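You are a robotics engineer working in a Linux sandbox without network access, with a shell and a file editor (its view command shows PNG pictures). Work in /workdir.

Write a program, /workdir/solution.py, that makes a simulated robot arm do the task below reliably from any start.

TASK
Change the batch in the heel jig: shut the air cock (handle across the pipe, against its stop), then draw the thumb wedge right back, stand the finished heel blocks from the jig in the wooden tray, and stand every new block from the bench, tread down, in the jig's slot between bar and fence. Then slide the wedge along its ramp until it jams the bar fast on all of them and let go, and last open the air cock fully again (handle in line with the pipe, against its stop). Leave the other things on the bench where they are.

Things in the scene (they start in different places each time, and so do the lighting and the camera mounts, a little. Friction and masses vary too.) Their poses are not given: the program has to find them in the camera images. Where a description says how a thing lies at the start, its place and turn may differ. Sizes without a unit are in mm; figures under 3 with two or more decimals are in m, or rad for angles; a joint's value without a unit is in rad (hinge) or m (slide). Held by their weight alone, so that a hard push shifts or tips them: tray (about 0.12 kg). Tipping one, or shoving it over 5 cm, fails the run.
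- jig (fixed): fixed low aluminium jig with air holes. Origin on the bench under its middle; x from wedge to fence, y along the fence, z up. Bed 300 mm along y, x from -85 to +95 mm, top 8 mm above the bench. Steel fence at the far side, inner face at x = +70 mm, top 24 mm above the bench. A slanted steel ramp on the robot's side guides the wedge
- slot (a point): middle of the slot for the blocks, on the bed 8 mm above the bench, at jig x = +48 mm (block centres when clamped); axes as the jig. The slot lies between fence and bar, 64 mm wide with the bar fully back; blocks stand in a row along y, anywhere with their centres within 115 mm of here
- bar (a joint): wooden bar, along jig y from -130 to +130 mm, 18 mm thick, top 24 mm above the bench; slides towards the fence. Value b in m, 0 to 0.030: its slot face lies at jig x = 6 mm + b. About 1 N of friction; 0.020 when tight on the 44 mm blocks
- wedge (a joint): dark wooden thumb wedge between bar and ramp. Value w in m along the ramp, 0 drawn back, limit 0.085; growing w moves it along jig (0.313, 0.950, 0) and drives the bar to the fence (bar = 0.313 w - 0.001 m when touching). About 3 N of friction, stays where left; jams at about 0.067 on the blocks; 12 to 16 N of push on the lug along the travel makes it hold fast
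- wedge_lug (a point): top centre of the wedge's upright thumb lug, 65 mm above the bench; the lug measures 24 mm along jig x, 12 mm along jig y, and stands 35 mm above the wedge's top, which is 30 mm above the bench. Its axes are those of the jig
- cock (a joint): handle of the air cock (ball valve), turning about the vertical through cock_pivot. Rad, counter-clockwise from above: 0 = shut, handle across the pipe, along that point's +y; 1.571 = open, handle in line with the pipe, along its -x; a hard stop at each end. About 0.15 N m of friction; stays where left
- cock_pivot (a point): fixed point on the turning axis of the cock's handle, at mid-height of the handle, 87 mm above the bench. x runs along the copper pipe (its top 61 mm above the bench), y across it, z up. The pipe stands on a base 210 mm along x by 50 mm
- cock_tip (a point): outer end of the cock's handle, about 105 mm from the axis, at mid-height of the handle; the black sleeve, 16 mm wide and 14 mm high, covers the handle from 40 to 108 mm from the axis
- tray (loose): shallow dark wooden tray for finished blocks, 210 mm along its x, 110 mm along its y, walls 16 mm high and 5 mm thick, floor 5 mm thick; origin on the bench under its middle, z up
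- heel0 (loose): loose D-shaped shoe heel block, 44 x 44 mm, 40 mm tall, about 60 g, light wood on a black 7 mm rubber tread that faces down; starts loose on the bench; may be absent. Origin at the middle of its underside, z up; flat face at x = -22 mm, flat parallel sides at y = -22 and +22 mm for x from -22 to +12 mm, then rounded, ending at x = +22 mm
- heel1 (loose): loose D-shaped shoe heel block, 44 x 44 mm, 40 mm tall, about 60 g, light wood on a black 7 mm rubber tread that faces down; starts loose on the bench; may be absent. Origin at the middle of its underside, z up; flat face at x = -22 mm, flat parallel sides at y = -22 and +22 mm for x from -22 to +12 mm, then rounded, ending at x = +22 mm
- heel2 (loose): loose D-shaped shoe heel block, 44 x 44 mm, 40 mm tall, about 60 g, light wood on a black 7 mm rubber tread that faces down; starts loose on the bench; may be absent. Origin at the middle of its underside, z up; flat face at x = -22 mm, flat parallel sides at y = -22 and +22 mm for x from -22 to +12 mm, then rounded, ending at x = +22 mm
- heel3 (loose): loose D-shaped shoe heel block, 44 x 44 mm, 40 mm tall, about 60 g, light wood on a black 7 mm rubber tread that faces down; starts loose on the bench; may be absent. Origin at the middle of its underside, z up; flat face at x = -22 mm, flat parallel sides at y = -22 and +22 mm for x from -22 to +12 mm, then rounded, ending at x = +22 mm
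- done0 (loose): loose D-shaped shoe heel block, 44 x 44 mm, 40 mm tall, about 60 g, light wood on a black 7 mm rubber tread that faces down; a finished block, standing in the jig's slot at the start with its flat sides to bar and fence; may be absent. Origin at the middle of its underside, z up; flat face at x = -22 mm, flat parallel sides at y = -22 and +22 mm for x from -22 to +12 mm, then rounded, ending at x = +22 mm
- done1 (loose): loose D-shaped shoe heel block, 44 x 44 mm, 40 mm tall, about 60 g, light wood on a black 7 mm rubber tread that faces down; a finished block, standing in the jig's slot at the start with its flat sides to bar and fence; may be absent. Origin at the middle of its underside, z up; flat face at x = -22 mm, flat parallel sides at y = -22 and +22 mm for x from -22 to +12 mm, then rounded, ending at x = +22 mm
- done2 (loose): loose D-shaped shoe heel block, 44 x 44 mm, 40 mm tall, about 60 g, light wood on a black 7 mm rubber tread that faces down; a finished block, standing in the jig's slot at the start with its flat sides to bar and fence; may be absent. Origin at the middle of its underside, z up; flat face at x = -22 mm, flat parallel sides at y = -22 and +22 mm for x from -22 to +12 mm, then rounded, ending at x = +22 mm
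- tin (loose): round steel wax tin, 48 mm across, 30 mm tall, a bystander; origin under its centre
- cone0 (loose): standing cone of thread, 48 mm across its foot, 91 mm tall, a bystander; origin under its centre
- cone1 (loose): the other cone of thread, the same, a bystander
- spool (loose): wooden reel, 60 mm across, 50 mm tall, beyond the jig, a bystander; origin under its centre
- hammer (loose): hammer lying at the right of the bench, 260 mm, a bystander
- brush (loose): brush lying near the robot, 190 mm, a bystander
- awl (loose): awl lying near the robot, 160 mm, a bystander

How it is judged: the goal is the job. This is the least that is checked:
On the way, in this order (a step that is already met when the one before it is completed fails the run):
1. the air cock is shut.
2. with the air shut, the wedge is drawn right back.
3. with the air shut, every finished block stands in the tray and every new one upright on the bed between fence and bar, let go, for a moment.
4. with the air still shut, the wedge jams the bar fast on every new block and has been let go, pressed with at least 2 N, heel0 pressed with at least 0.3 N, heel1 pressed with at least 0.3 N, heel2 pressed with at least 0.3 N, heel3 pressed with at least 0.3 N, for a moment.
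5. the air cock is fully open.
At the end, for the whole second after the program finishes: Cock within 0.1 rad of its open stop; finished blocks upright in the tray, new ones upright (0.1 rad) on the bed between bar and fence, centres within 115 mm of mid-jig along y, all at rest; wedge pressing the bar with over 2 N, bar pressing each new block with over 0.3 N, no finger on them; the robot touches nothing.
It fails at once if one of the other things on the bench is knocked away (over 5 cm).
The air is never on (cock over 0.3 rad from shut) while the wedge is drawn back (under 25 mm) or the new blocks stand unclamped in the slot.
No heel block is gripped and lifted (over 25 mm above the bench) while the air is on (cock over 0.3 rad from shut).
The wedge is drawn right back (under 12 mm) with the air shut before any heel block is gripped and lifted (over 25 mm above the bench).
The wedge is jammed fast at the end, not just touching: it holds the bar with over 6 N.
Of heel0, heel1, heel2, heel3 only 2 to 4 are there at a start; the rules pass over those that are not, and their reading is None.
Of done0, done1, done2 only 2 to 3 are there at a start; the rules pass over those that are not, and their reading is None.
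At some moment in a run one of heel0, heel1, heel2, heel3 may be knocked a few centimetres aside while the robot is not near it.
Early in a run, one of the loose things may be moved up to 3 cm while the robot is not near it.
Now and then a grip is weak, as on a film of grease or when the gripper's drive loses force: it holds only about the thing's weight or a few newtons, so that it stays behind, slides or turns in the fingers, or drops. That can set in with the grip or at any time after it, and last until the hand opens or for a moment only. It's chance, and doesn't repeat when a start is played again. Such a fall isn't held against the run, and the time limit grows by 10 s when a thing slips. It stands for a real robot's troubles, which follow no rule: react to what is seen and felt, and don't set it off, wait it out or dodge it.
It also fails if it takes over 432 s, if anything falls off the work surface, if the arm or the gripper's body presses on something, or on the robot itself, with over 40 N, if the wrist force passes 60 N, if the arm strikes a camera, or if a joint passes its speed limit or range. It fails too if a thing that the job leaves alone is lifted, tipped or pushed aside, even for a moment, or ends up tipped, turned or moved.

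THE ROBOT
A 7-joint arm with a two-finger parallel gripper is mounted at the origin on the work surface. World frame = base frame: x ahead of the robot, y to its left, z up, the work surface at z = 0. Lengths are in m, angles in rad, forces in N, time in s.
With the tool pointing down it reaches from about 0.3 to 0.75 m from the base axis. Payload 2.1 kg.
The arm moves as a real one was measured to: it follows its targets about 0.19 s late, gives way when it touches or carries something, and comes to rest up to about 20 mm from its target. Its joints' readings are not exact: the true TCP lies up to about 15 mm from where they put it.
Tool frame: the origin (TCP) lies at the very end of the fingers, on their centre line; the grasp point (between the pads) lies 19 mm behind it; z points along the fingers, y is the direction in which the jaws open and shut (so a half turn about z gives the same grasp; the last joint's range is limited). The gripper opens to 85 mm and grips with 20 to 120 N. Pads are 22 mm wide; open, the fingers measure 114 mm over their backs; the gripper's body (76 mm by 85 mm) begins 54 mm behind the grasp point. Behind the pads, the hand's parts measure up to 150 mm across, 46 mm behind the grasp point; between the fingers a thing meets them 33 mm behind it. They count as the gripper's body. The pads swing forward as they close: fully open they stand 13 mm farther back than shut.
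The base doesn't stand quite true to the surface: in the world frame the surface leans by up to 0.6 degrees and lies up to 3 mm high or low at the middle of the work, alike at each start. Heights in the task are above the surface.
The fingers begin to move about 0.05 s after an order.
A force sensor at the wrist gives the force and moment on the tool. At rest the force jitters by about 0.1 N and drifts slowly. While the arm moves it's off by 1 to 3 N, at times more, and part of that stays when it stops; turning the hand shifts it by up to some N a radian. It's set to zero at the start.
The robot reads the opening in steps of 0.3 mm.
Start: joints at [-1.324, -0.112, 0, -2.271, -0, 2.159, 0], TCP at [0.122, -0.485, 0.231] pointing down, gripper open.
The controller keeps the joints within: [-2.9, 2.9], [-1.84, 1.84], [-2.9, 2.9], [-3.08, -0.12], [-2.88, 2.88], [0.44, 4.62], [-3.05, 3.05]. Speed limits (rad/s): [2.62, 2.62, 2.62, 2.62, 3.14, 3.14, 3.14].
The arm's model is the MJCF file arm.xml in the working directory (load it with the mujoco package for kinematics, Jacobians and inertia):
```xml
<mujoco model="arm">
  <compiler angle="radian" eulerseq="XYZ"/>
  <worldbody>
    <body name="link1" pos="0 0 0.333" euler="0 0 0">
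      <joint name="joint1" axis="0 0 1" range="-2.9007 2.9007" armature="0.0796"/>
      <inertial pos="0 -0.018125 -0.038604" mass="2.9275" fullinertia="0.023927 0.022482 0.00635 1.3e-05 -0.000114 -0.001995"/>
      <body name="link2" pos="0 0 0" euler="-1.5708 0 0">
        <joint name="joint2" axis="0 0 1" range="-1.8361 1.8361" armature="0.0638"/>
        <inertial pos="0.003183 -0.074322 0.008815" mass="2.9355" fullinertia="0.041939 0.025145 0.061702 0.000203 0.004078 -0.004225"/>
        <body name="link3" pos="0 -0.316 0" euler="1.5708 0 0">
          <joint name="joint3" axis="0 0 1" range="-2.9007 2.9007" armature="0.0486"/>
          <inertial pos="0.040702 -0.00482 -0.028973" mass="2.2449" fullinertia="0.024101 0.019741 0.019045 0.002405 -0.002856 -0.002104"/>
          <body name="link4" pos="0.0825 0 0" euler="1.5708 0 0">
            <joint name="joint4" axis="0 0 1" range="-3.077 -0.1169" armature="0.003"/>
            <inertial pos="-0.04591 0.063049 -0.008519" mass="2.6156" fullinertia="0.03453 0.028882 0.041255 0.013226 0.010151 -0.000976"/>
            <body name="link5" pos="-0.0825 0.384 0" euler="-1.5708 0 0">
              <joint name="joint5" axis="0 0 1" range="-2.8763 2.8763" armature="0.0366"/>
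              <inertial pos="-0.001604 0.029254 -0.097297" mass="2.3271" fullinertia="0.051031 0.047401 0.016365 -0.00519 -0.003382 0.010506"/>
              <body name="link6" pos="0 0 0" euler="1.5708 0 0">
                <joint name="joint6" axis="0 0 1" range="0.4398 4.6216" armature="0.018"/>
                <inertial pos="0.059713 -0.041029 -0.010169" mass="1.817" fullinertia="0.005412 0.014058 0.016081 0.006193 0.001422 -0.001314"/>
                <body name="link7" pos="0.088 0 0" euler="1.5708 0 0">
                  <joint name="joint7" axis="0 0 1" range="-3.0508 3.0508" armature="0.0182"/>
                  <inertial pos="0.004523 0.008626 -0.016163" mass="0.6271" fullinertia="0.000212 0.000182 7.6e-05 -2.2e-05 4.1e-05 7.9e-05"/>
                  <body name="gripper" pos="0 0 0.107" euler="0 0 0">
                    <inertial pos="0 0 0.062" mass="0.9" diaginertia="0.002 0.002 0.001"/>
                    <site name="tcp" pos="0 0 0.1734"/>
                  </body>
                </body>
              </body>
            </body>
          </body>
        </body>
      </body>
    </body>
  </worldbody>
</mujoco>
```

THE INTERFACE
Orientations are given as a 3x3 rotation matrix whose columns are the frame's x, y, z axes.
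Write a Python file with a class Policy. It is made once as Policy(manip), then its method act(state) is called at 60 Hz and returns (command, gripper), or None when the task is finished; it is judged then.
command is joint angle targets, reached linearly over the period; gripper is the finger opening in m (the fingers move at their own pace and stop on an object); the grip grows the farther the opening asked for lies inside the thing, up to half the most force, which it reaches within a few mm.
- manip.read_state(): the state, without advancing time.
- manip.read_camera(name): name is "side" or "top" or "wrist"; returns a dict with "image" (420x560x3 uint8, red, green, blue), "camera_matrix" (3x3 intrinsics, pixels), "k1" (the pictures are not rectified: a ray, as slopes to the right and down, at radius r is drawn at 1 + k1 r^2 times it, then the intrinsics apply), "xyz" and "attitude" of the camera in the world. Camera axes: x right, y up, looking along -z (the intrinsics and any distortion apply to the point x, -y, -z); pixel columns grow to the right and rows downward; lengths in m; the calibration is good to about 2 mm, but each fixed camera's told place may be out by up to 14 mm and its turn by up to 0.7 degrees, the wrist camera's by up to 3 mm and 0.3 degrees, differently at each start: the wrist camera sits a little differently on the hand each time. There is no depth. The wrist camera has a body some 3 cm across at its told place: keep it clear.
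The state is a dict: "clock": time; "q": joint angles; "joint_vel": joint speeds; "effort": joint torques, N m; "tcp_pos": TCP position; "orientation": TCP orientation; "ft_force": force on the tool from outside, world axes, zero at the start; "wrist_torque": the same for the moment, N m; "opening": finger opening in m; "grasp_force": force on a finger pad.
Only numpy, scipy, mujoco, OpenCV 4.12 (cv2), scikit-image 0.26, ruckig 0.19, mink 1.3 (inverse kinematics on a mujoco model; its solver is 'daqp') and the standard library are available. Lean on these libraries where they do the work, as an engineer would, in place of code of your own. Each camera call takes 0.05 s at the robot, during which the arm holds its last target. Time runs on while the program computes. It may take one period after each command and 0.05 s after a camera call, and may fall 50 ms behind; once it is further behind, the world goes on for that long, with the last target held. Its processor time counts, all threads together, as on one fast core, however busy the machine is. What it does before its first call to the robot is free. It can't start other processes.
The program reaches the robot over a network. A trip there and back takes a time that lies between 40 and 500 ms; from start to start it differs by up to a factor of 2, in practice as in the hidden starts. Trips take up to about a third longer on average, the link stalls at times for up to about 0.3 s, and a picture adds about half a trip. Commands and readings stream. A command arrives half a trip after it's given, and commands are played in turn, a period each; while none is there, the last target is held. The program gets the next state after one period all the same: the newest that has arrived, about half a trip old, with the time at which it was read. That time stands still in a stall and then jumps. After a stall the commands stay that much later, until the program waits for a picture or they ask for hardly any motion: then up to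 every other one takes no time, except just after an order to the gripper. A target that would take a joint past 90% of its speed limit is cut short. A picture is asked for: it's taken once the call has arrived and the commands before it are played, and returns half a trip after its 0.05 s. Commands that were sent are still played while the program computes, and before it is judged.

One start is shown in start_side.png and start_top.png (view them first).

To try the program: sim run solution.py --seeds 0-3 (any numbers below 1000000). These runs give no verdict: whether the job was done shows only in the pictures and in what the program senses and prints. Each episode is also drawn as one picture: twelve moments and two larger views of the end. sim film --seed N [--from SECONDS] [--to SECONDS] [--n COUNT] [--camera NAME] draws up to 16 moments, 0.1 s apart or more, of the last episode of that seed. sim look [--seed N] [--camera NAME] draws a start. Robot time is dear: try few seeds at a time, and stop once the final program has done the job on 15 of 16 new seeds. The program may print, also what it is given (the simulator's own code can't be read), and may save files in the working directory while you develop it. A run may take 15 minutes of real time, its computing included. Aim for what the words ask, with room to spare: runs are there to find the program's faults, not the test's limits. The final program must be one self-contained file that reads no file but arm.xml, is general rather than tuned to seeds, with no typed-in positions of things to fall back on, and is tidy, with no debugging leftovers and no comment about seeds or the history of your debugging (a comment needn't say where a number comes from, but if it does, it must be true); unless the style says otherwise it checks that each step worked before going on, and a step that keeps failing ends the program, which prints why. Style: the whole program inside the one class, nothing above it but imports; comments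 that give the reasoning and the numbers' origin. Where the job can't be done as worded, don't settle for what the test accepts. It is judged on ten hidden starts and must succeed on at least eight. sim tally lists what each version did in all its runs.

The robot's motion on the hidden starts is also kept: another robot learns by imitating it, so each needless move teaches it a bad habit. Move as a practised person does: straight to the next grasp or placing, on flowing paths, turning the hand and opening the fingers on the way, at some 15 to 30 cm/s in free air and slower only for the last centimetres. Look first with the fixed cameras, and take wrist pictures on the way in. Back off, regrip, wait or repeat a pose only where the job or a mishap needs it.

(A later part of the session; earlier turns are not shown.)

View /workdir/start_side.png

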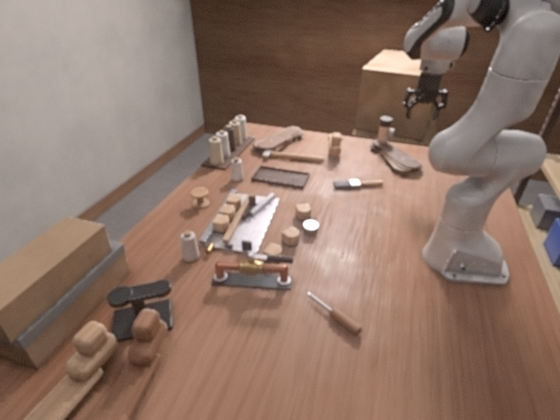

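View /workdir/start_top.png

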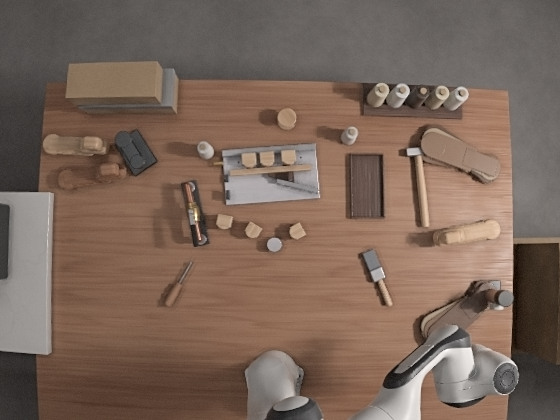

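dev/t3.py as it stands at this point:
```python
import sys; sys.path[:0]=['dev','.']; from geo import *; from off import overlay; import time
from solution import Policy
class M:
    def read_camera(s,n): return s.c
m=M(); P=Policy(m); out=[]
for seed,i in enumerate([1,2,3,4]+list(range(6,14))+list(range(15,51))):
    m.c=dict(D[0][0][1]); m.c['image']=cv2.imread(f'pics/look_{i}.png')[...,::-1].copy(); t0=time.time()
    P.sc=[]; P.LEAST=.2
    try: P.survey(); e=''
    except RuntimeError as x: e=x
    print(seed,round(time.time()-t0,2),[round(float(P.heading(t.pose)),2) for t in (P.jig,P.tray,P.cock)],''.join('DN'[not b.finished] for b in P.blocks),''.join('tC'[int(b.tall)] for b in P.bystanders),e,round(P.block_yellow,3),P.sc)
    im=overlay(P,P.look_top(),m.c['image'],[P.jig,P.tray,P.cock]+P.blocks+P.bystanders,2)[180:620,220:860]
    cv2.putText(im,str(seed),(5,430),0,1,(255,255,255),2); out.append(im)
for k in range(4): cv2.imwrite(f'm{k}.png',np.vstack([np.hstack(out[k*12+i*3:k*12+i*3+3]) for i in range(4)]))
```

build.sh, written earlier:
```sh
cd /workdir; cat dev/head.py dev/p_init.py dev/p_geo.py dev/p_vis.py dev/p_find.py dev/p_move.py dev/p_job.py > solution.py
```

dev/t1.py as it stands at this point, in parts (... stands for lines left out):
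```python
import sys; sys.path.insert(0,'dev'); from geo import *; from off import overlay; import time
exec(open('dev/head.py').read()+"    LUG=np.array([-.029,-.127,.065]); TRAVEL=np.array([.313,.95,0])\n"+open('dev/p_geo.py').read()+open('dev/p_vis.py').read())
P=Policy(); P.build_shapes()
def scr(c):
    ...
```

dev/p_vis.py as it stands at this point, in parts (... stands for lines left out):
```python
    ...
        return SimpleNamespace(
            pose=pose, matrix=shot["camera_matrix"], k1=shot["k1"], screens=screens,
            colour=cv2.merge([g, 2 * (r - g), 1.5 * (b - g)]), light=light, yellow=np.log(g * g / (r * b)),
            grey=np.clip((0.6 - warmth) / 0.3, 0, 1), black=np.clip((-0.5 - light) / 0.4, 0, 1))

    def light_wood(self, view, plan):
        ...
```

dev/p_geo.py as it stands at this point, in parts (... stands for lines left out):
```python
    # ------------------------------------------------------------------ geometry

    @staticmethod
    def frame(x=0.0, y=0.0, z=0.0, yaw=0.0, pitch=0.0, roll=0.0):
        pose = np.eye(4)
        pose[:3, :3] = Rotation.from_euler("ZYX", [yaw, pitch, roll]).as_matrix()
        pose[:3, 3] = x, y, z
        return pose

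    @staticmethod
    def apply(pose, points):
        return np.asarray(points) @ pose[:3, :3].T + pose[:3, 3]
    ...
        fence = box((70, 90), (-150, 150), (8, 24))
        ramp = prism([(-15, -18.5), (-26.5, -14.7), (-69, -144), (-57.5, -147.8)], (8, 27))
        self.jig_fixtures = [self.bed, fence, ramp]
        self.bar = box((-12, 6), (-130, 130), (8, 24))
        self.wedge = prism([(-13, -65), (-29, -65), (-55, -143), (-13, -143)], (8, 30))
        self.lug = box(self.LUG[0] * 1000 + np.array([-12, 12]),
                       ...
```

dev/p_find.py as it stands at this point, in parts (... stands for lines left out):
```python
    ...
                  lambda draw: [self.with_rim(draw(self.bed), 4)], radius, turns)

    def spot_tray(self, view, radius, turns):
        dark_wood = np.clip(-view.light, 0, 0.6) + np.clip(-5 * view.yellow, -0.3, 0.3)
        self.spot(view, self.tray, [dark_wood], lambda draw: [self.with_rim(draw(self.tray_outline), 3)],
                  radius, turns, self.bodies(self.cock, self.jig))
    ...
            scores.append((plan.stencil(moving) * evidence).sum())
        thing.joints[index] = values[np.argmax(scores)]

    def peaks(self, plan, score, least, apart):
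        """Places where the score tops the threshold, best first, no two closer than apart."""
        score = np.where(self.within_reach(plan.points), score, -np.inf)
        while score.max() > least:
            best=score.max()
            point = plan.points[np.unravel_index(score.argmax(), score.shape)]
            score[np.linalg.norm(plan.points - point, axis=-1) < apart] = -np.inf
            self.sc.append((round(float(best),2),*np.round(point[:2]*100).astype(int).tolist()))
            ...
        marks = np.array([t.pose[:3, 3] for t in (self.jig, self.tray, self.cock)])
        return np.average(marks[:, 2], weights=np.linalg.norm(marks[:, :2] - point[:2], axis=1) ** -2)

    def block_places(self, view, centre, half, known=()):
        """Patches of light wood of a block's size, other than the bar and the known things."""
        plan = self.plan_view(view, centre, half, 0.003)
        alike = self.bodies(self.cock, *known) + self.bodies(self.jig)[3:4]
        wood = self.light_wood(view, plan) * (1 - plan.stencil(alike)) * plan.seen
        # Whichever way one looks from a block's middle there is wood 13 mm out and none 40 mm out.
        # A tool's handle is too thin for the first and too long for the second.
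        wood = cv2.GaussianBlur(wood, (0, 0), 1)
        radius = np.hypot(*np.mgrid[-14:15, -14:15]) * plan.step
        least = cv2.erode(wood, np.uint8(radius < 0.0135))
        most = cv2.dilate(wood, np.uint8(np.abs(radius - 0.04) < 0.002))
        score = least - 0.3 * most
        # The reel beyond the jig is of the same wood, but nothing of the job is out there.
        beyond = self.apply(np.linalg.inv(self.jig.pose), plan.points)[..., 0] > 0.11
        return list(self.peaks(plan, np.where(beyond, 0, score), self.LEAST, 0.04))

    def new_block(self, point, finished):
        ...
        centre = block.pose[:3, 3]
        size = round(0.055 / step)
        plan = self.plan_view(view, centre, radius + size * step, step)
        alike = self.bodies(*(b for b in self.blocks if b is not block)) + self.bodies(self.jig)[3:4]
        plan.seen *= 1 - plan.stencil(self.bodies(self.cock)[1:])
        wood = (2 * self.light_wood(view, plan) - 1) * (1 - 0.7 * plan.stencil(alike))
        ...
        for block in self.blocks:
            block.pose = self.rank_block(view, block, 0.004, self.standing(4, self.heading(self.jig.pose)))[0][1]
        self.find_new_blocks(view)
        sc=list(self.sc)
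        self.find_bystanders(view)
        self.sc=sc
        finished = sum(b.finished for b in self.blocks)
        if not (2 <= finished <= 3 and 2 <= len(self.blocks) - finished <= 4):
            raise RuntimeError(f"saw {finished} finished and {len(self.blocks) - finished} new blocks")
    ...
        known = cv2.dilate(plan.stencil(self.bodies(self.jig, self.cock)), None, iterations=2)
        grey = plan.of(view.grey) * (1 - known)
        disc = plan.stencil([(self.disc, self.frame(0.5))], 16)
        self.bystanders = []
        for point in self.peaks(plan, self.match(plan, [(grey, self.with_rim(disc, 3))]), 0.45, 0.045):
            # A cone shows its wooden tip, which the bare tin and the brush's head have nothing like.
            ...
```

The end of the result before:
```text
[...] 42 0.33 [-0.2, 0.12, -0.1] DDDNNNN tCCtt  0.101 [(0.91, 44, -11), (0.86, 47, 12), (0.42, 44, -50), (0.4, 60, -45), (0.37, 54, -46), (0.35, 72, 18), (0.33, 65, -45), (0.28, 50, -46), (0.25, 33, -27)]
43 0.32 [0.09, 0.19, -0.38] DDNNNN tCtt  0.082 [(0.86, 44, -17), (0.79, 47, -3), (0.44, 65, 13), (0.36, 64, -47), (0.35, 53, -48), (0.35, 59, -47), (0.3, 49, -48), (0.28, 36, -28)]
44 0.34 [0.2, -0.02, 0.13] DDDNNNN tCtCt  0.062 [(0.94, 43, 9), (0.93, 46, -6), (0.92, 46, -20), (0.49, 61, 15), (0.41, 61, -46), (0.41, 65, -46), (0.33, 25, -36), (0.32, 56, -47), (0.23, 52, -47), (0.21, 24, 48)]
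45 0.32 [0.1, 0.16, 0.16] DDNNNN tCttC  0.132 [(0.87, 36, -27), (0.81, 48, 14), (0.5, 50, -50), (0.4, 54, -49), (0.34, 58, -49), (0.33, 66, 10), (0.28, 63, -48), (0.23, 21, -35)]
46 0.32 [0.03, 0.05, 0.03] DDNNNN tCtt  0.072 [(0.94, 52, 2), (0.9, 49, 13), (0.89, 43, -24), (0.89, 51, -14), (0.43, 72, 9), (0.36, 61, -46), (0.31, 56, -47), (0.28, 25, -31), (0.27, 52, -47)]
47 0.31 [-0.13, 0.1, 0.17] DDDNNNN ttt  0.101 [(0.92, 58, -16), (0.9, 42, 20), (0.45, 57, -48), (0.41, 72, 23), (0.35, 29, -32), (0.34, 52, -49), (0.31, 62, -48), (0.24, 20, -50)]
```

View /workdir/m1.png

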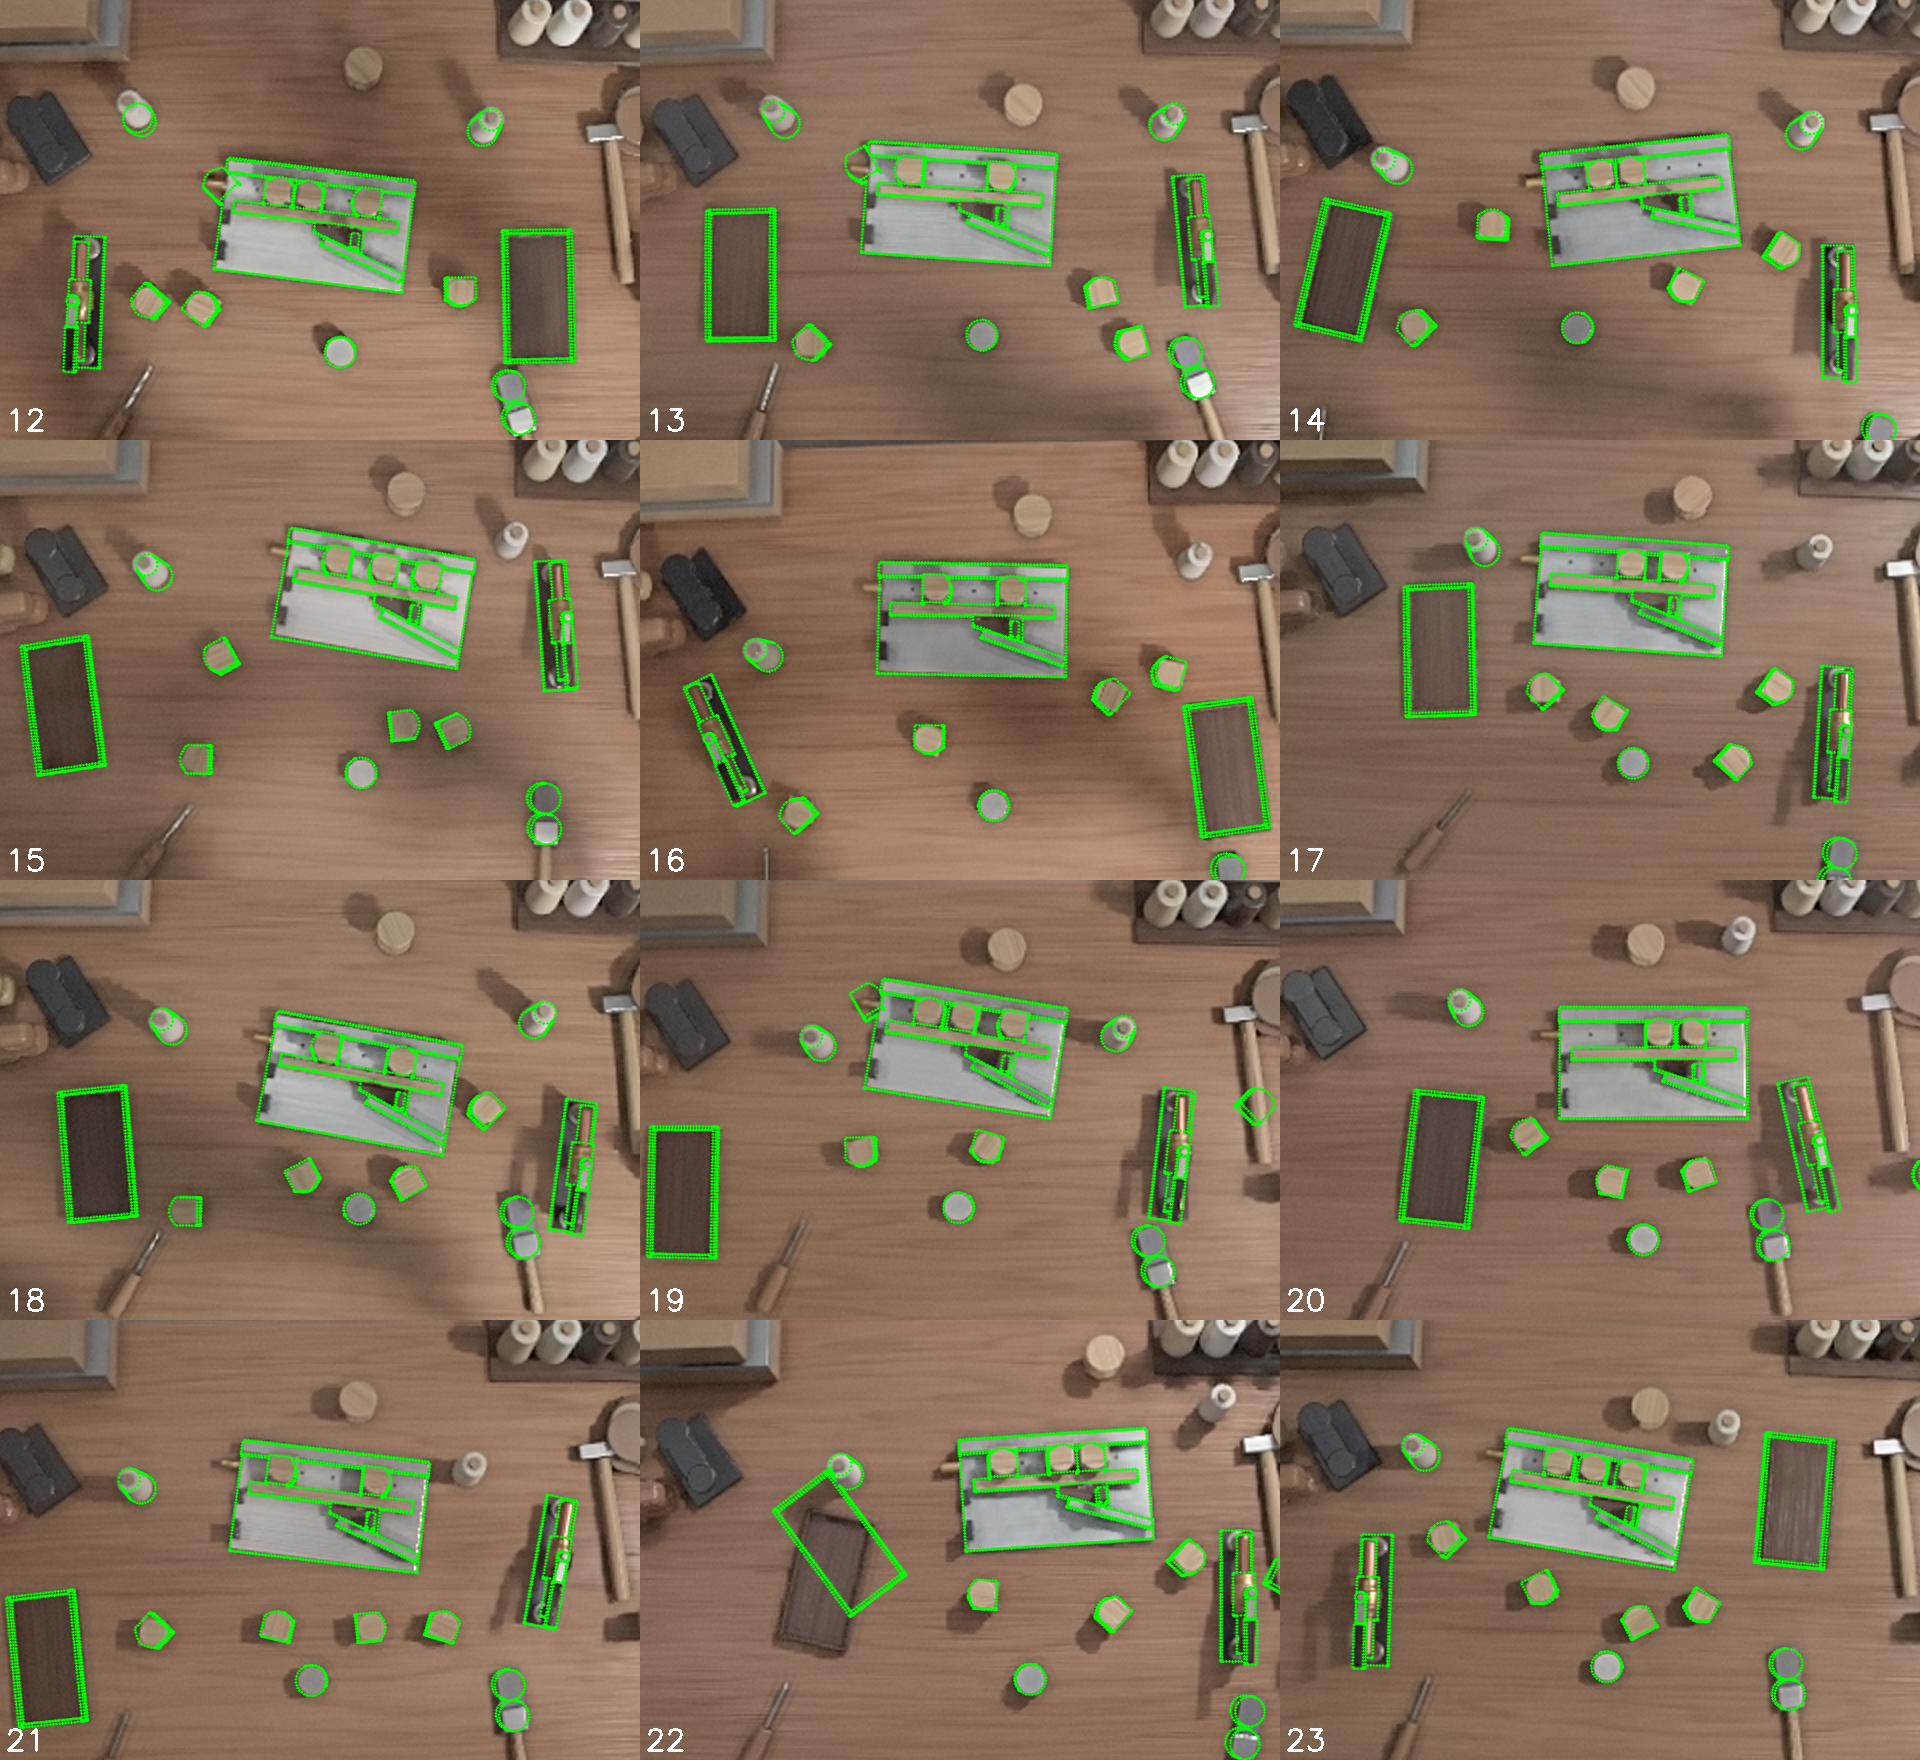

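```bash
cd /workdir; python - <<'EOF'
s=open('dev/p_vis.py').read()
s=s.replace("            grey=np.clip((0.6","            warmth=warmth, grey=np.clip((0.6")
open('dev/p_vis.py','w').write(s)
s=open('dev/p_geo.py').read()
s=s.replace("        self.bar = box(","        self.nozzle = box((38, 62), (150, 185), (0, 14))\n        self.bar = box(")
open('dev/p_geo.py','w').write(s)
s=open('dev/p_find.py').read()
s=s.replace("alike = self.bodies(self.cock, *known) + self.bodies(self.jig)[3:4]","alike = self.bodies(self.cock, *known) + self.woodlike_jig_parts()")
s=s.replace("if b is not block)) + self.bodies(self.jig)[3:4]","if b is not block)) + self.woodlike_jig_parts()")
s=s.replace("    def block_places(",'''    def woodlike_jig_parts(self):
        return [(self.bar, self.jig.pose @ self.frame(self.jig.joints[0])), (self.nozzle, self.jig.pose)]

    def block_places(''')
s=s.replace("np.uint8(radius < 0.0135))","np.uint8(radius < 0.0135), borderValue=0)")
s=s.replace("dark_wood = np.clip(-view.light, 0, 0.6) + np.clip(-5 * view.yellow, -0.3, 0.3)","dark_wood = (np.clip(-view.light, -0.4, 0.7) + np.clip(-5 * view.yellow, 0, 0.3)) * (1 - view.grey)")
s=s.replace('''    def peaks(self, plan, score, least, apart):''','''    @staticmethod
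    def peaks(plan, score, least, apart):''').replace("        score = np.where(self.within_reach(plan.points), score, -np.inf)\n","")
s=s.replace("            best=score.max()\n","")
import re
s=re.sub(r" *self.sc.append.*\n","",s).replace("        sc=list(self.sc)\n","").replace("        self.sc=sc\n","")
s=s.replace("np.where(beyond, 0, score), self.LEAST, 0.04","np.where(beyond | ~self.within_reach(plan.points), 0, score), 0.65, 0.04")
a=s.index("        self.bystanders = []")
s=s[:a]+'''        score = self.match(plan, [(grey, self.with_rim(disc, 3))]) * self.within_reach(plan.points - [0.06, 0, 0] * (plan.points > 0.5))
        warmth = plan.of(view.warmth)
        metal = np.median(warmth[plan.stencil([(self.bed, self.jig.pose)]) > 0])
        self.bystanders = []
        for point in self.peaks(plan, score, 0.4, 0.045):
            # Cream thread with a wooden tip is warmer than the bare tin or the brush's head.
            excess = warmth[np.linalg.norm(plan.points - point, axis=-1) < 0.014].mean() - metal
            tall = excess > 0.12
            self.sc.append((round(float(excess),2),*np.round(point[:2]*100).astype(int).tolist()))
            foot = point - (point - view.pose[:3, 3]) * (0.01 if tall else 0)
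            self.bystanders.append(self.thing(self.frame(*foot[:2]), [self.cone if tall else self.disc], tall=tall))

'''
open('dev/p_find.py','w').write(s)
EOF
sh dev/build.sh; python dev/t3.py
```

View /workdir/m2.png

```text
0 0.28 [-0.19, -0.32, 0.16] DDNNN tCttttt  0.057 [(-0.03, 40, 3), (0.24, 61, -15), (0.1, 65, 29), (-0.08, 30, -33), (-0.11, 35, -31), (-0.01, 72, -44), (-0.12, 69, 42)]
1 0.28 [0.17, 0.02, -0.06] DDDNN tCCtttt  0.125 [(-0.09, 38, -1), (0.12, 73, -28), (0.15, 68, 26), (-0.13, 31, -32), (-0.12, 26, -33), (0.0, 72, -44), (-0.21, 67, 40)]
2 0.27 [-0.19, -0.2, -0.34] DDNNN tCCtttt  0.063 [(-0.09, 40, 2), (0.14, 76, 22), (0.19, 82, -20), (-0.13, 32, -32), (-0.08, 27, -32), (0.02, 70, -44), (-0.19, 67, 44)]
3 0.27 [0.01, 0.03, -0.07] DDDNNN ttttCt  0.08 [(-0.14, 42, -6), (0.09, 69, 22), (-0.12, 32, -34), (-0.19, 37, -33), (0.16, 71, -33), (-0.22, 71, 38)]
4 0.28 [-0.18, 0.05, -0.22] DDNNNN tttttCt  0.075 [(-0.04, 40, 3), (0.08, 73, 22), (-0.11, 28, -33), (-0.13, 33, -31), (0.0, 69, -46), (0.22, 66, -26), (-0.14, 68, 38)]
5 0.26 [-0.09, -0.12, -0.4] DDDNN tCtttCt  0.084 [(-0.12, 40, 2), (0.17, 71, 25), (-0.14, 26, -30), (-0.12, 21, -30), (0.01, 72, -44), (0.25, 69, -31), (-0.15, 69, 41)]
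6 0.25 [-0.07, 0.17, -0.23] DDDNNN ttttCt  0.032 [(-0.1, 41, -8), (-0.08, 30, -20), (-0.12, 34, -18), (-0.01, 70, -44), (0.22, 70, 25), (-0.06, 69, 41)]
7 0.27 [-0.13, -0.23, 0.02] DDDNNNN ttCtttt  0.085 [(-0.13, 42, -2), (0.06, 73, 23), (0.18, 70, -27), (-0.21, 33, -34), (-0.11, 28, -35), (-0.02, 70, -47), (-0.18, 67, 41)]
8 0.25 [0.07, -0.17, 0.14] DDDNN tCtttCt  0.061 [(-0.08, 32, 8), (0.18, 78, 26), (-0.14, 28, -30), (-0.17, 33, -29), (-0.03, 70, -44), (0.29, 75, -24), (-0.15, 70, 41)]
9 0.27 [0.1, -0.21, 0.22] DDDNNN ttttttt  0.04 [(-0.1, 39, 1), (-0.0, 70, 30), (-0.2, 28, -26), (-0.2, 32, -25), (0.1, 70, -24), (-0.08, 72, -44), (-0.26, 67, 41)]
10 0.28 [-0.17, -0.1, 0.27] DDNNNN ttttCtC  0.076 [(-0.03, 41, 6), (-0.06, 33, -28), (-0.07, 37, -28), (-0.02, 72, -44), (0.28, 67, 35), (0.01, 72, 41), (0.33, 81, -19)]
11 0.26 [-0.18, -0.01, -0.53] DDNN tCtttCt  0.046 [(-0.06, 43, -8), (0.17, 69, 20), (-0.09, 21, -32), (-0.13, 27, -31), (0.01, 71, -46), (0.23, 66, -29), (-0.14, 67, 38)]
12 0.27 [-0.14, -0.0, -0.04] DDDNNN ttCtttt  0.073 [(-0.08, 36, -2), (0.08, 75, 31), (0.13, 72, -25), (-0.12, 31, -28), (-0.1, 26, -29), (-0.01, 71, -44), (-0.16, 69, 41)]
13 0.26 [-0.08, 0.0, 0.07] DDNNN tCtttCt  0.088 [(-0.06, 39, -2), (0.18, 75, 30), (-0.08, 31, -36), (-0.13, 36, -34), (0.04, 72, -45), (0.29, 73, -32), (-0.02, 69, 40)]
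14 0.27 [0.09, -0.23, -0.02] DDNNNN tCCttt  0.071 [(-0.06, 40, 5), (0.19, 71, -32), (0.14, 66, 34), (0.05, 72, -44), (-0.03, 24, -42), (-0.05, 72, 41)]
15 0.28 [-0.18, 0.14, 0.04] DDDNNNN ttttttt  0.081 [(-0.07, 40, -5), (0.02, 72, 28), (-0.1, 30, -34), (0.06, 76, -29), (-0.03, 35, -34), (0.02, 71, -46), (-0.04, 68, 41)]
16 0.27 [-0.03, 0.11, 0.43] DDNNNN ttCCtt  0.097 [(-0.06, 34, -4), (-0.13, 24, -40), (0.16, 72, -36), (0.21, 59, 33), (-0.0, 71, -46), (-0.07, 66, 39)]
17 0.27 [-0.08, 0.02, -0.09] DDNNNN tCttCCt  0.068 [(-0.07, 41, -4), (0.17, 76, 20), (-0.06, 26, -36), (0.0, 22, -35), (0.33, 75, -34), (0.14, 71, -47), (-0.03, 70, 38)]
18 0.28 [-0.2, 0.09, -0.16] DDNNNN tCttCCt  0.091 [(-0.05, 40, -4), (0.21, 70, 26), (-0.1, 34, -30), (-0.09, 39, -29), (0.26, 70, -34), (0.22, 71, -46), (-0.1, 71, 38)]
19 0.25 [-0.18, -0.02, -0.14] DDDNN tCttCtt  0.056 [(-0.12, 40, 2), (0.16, 67, 24), (-0.12, 30, -29), (-0.19, 35, -28), (0.21, 68, -24), (-0.01, 70, -44), (0.01, 68, 42)]
20 0.26 [-0.01, -0.12, 0.2] DDNNN tCtttCt  0.11 [(-0.03, 35, -5), (0.16, 72, 23), (-0.06, 34, -26), (0.01, 72, -43), (-0.02, 39, -25), (0.15, 83, -21), (-0.13, 70, 42)]
21 0.29 [-0.13, 0.1, -0.21] DDNNNN tttCtCt  0.05 [(-0.02, 35, 3), (-0.13, 29, -29), (-0.11, 34, -28), (0.17, 66, 31), (-0.05, 71, -43), (0.24, 69, -23), (0.03, 67, 43)]
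22 0.26 [0.05, 0.67, -0.03] DDDNNN tCttCt  0.109 [(-0.11, 35, -9), (0.2, 69, 20), (-0.07, 24, -43), (-0.08, 30, -44), (0.16, 71, -46), (-0.1, 66, 43)]
23 0.27 [-0.19, -0.11, -0.03] DDDNNNN tttCtCt  0.102 [(-0.1, 37, 1), (-0.13, 33, -28), (-0.09, 37, -28), (0.19, 72, 30), (-0.06, 72, -45), (0.29, 76, -19), (-0.18, 69, 43)]
24 0.25 [-0.04, -0.09, -0.31] DDDNN tCttCt  0.082 [(-0.11, 27, -16), (0.17, 70, 21), (-0.17, 24, -33), (0.0, 70, -47), (0.25, 66, -32), (-0.13, 69, 38)]
25 0.28 [-0.02, 0.22, 0.44] DDDNNNN tttCtC  0.042 [(-0.12, 38, -1), (-0.14, 43, -29), (-0.12, 38, -30), (0.16, 64, 32), (0.11, 73, -44), (0.18, 74, -27)]
26 0.26 [0.02, -0.11, -0.22] DDDNNN ttttCtt  0.052 [(-0.12, 39, -4), (0.1, 71, 21), (-0.17, 32, -30), (-0.16, 36, -29), (0.17, 69, -25), (-0.07, 71, -46), (-0.19, 70, 39)]
27 0.26 [-0.1, -0.2, -0.29] DDDNNN tCttCtt  0.111 [(-0.11, 38, -5), (0.15, 74, 21), (-0.15, 29, -35), (-0.19, 34, -34), (0.22, 74, -26), (0.12, 71, -46), (-0.17, 71, 38)]
28 0.26 [0.13, -0.22, 0.11] DDDNNN tCtCttt  0.086 [(-0.11, 41, -1), (0.13, 69, 24), (-0.16, 32, -33), (0.24, 63, -26), (-0.1, 27, -33), (-0.0, 69, -46), (-0.14, 67, 38)]
29 0.28 [-0.08, -1.44, -0.02] DDDNNNN ttCtCt  0.036 [(-0.08, 35, 1), (-0.18, 28, -36), (0.13, 68, 26), (-0.2, 34, -34), (0.28, 67, -29), (-0.12, 65, 42)]
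30 0.26 [0.05, 0.09, -0.12] DDNNN tCttttC  0.087 [(-0.04, 34, -4), (0.14, 69, -27), (0.11, 71, 23), (-0.13, 27, -27), (-0.05, 22, -29), (0.05, 71, -44), (0.15, 66, 42)]
31 0.25 [-0.03, 0.21, 0.0] DDNN ttCtttt  0.124 [(-0.09, 38, 3), (0.07, 70, 28), (0.15, 70, -29), (-0.06, 28, -27), (-0.12, 34, -26), (0.02, 69, -43), (-0.2, 68, 41)]
32 0.26 [-0.06, 0.04, 0.02] DDDNNNN ttttCt  0.098 [(-0.08, 43, -6), (0.1, 68, 30), (-0.19, 38, -29), (-0.08, 33, -30), (0.19, 76, -24), (-0.18, 70, 41)]
33 0.27 [-0.12, -0.27, 0.16] DDNNNN tCttt  0.082 [(-0.05, 44, 1), (0.17, 72, 26), (-0.03, 31, -28), (-0.08, 36, -26), (-0.12, 72, 39)]
34 0.25 [0.02, 0.07, 0.33] DDDNN ttttCt  0.087 [(-0.15, 37, -4), (-0.12, 33, -32), (-0.06, 29, -33), (-0.06, 70, -45), (0.15, 66, 28), (-0.05, 69, 40)]
35 0.24 [0.16, -0.16, 0.2] DDDNN ttttCt  0.075 [(-0.12, 36, 2), (-0.09, 29, -32), (-0.04, 34, -32), (-0.0, 72, -46), (0.24, 72, 22), (0.09, 68, 41)]
36 0.26 [-0.07, -0.1, 0.19] DDNNNN tCCtttt  0.085 [(-0.04, 41, 1), (0.13, 76, 29), (0.16, 82, -20), (-0.06, 31, -27), (-0.03, 36, -24), (0.05, 71, -43), (-0.02, 70, 43)]
37 0.26 [0.08, 0.1, -0.19] DDNNN tCttCtt  0.063 [(-0.05, 39, -2), (0.18, 67, 31), (-0.06, 29, -35), (-0.05, 24, -36), (0.26, 69, -34), (0.02, 71, -46), (-0.11, 67, 39)]
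38 0.27 [0.02, -0.24, -0.15] DDNNNN ttttCt  0.084 [(-0.05, 39, -5), (0.12, 72, 22), (-0.07, 30, -29), (-0.09, 35, -27), (0.16, 72, -28), (-0.02, 71, 39)]
39 0.26 [-0.07, 0.09, -0.36] DDDNN tttCtCt  0.078 [(-0.08, 42, 0), (-0.12, 28, -30), (-0.1, 33, -28), (0.21, 70, 30), (-0.04, 72, -43), (0.27, 70, -29), (-0.12, 68, 41)]
40 0.26 [-0.17, -0.19, -0.04] DDNNNN ttCttt  0.114 [(-0.06, 35, -4), (-0.08, 34, -43), (0.18, 69, 24), (-0.03, 29, -43), (0.02, 70, -46), (-0.08, 67, 39)]
41 0.24 [0.1, 0.17, 0.0] DDNN tttCCt  0.112 [(-0.07, 39, 13), (-0.08, 33, -31), (-0.1, 38, -29), (0.13, 68, 31), (0.17, 72, -45), (-0.05, 70, 41)]
42 0.25 [-0.2, 0.12, -0.1] DDDNN ttttttt  0.101 [(-0.07, 40, -2), (0.04, 76, 22), (0.1, 75, -26), (-0.14, 46, -24), (-0.1, 41, -25), (0.01, 72, -44), (0.01, 72, 42)]
43 0.25 [0.09, 0.19, -0.38] DDNN tCtttCt  0.082 [(-0.05, 37, 2), (0.21, 75, 16), (-0.09, 43, -26), (-0.07, 48, -25), (0.04, 71, -46), (0.26, 80, -27), (-0.14, 70, 41)]
44 0.26 [0.2, -0.02, 0.13] DDDNNN tttCttt  0.062 [(-0.12, 40, 1), (0.08, 73, 26), (-0.12, 30, -35), (0.2, 68, -25), (-0.21, 35, -34), (-0.04, 72, -44), (-0.14, 67, 41)]
45 0.25 [0.1, 0.16, 0.16] DDNN tCttCCt  0.132 [(-0.04, 38, -3), (0.23, 68, 18), (-0.12, 33, -37), (-0.06, 28, -36), (0.28, 70, -31), (0.17, 71, -46), (-0.12, 69, 39)]
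46 0.26 [0.03, 0.05, 0.03] DDNNNN tCttCt  0.072 [(-0.05, 41, -4), (0.2, 72, 16), (-0.1, 36, -26), (-0.03, 31, -29), (0.26, 76, -31), (-0.1, 70, 40)]
47 0.18 [-0.13, -1.38, 0.13] DDNNNN tCttCt the top camera doesn't show the tray 0.072 []
```

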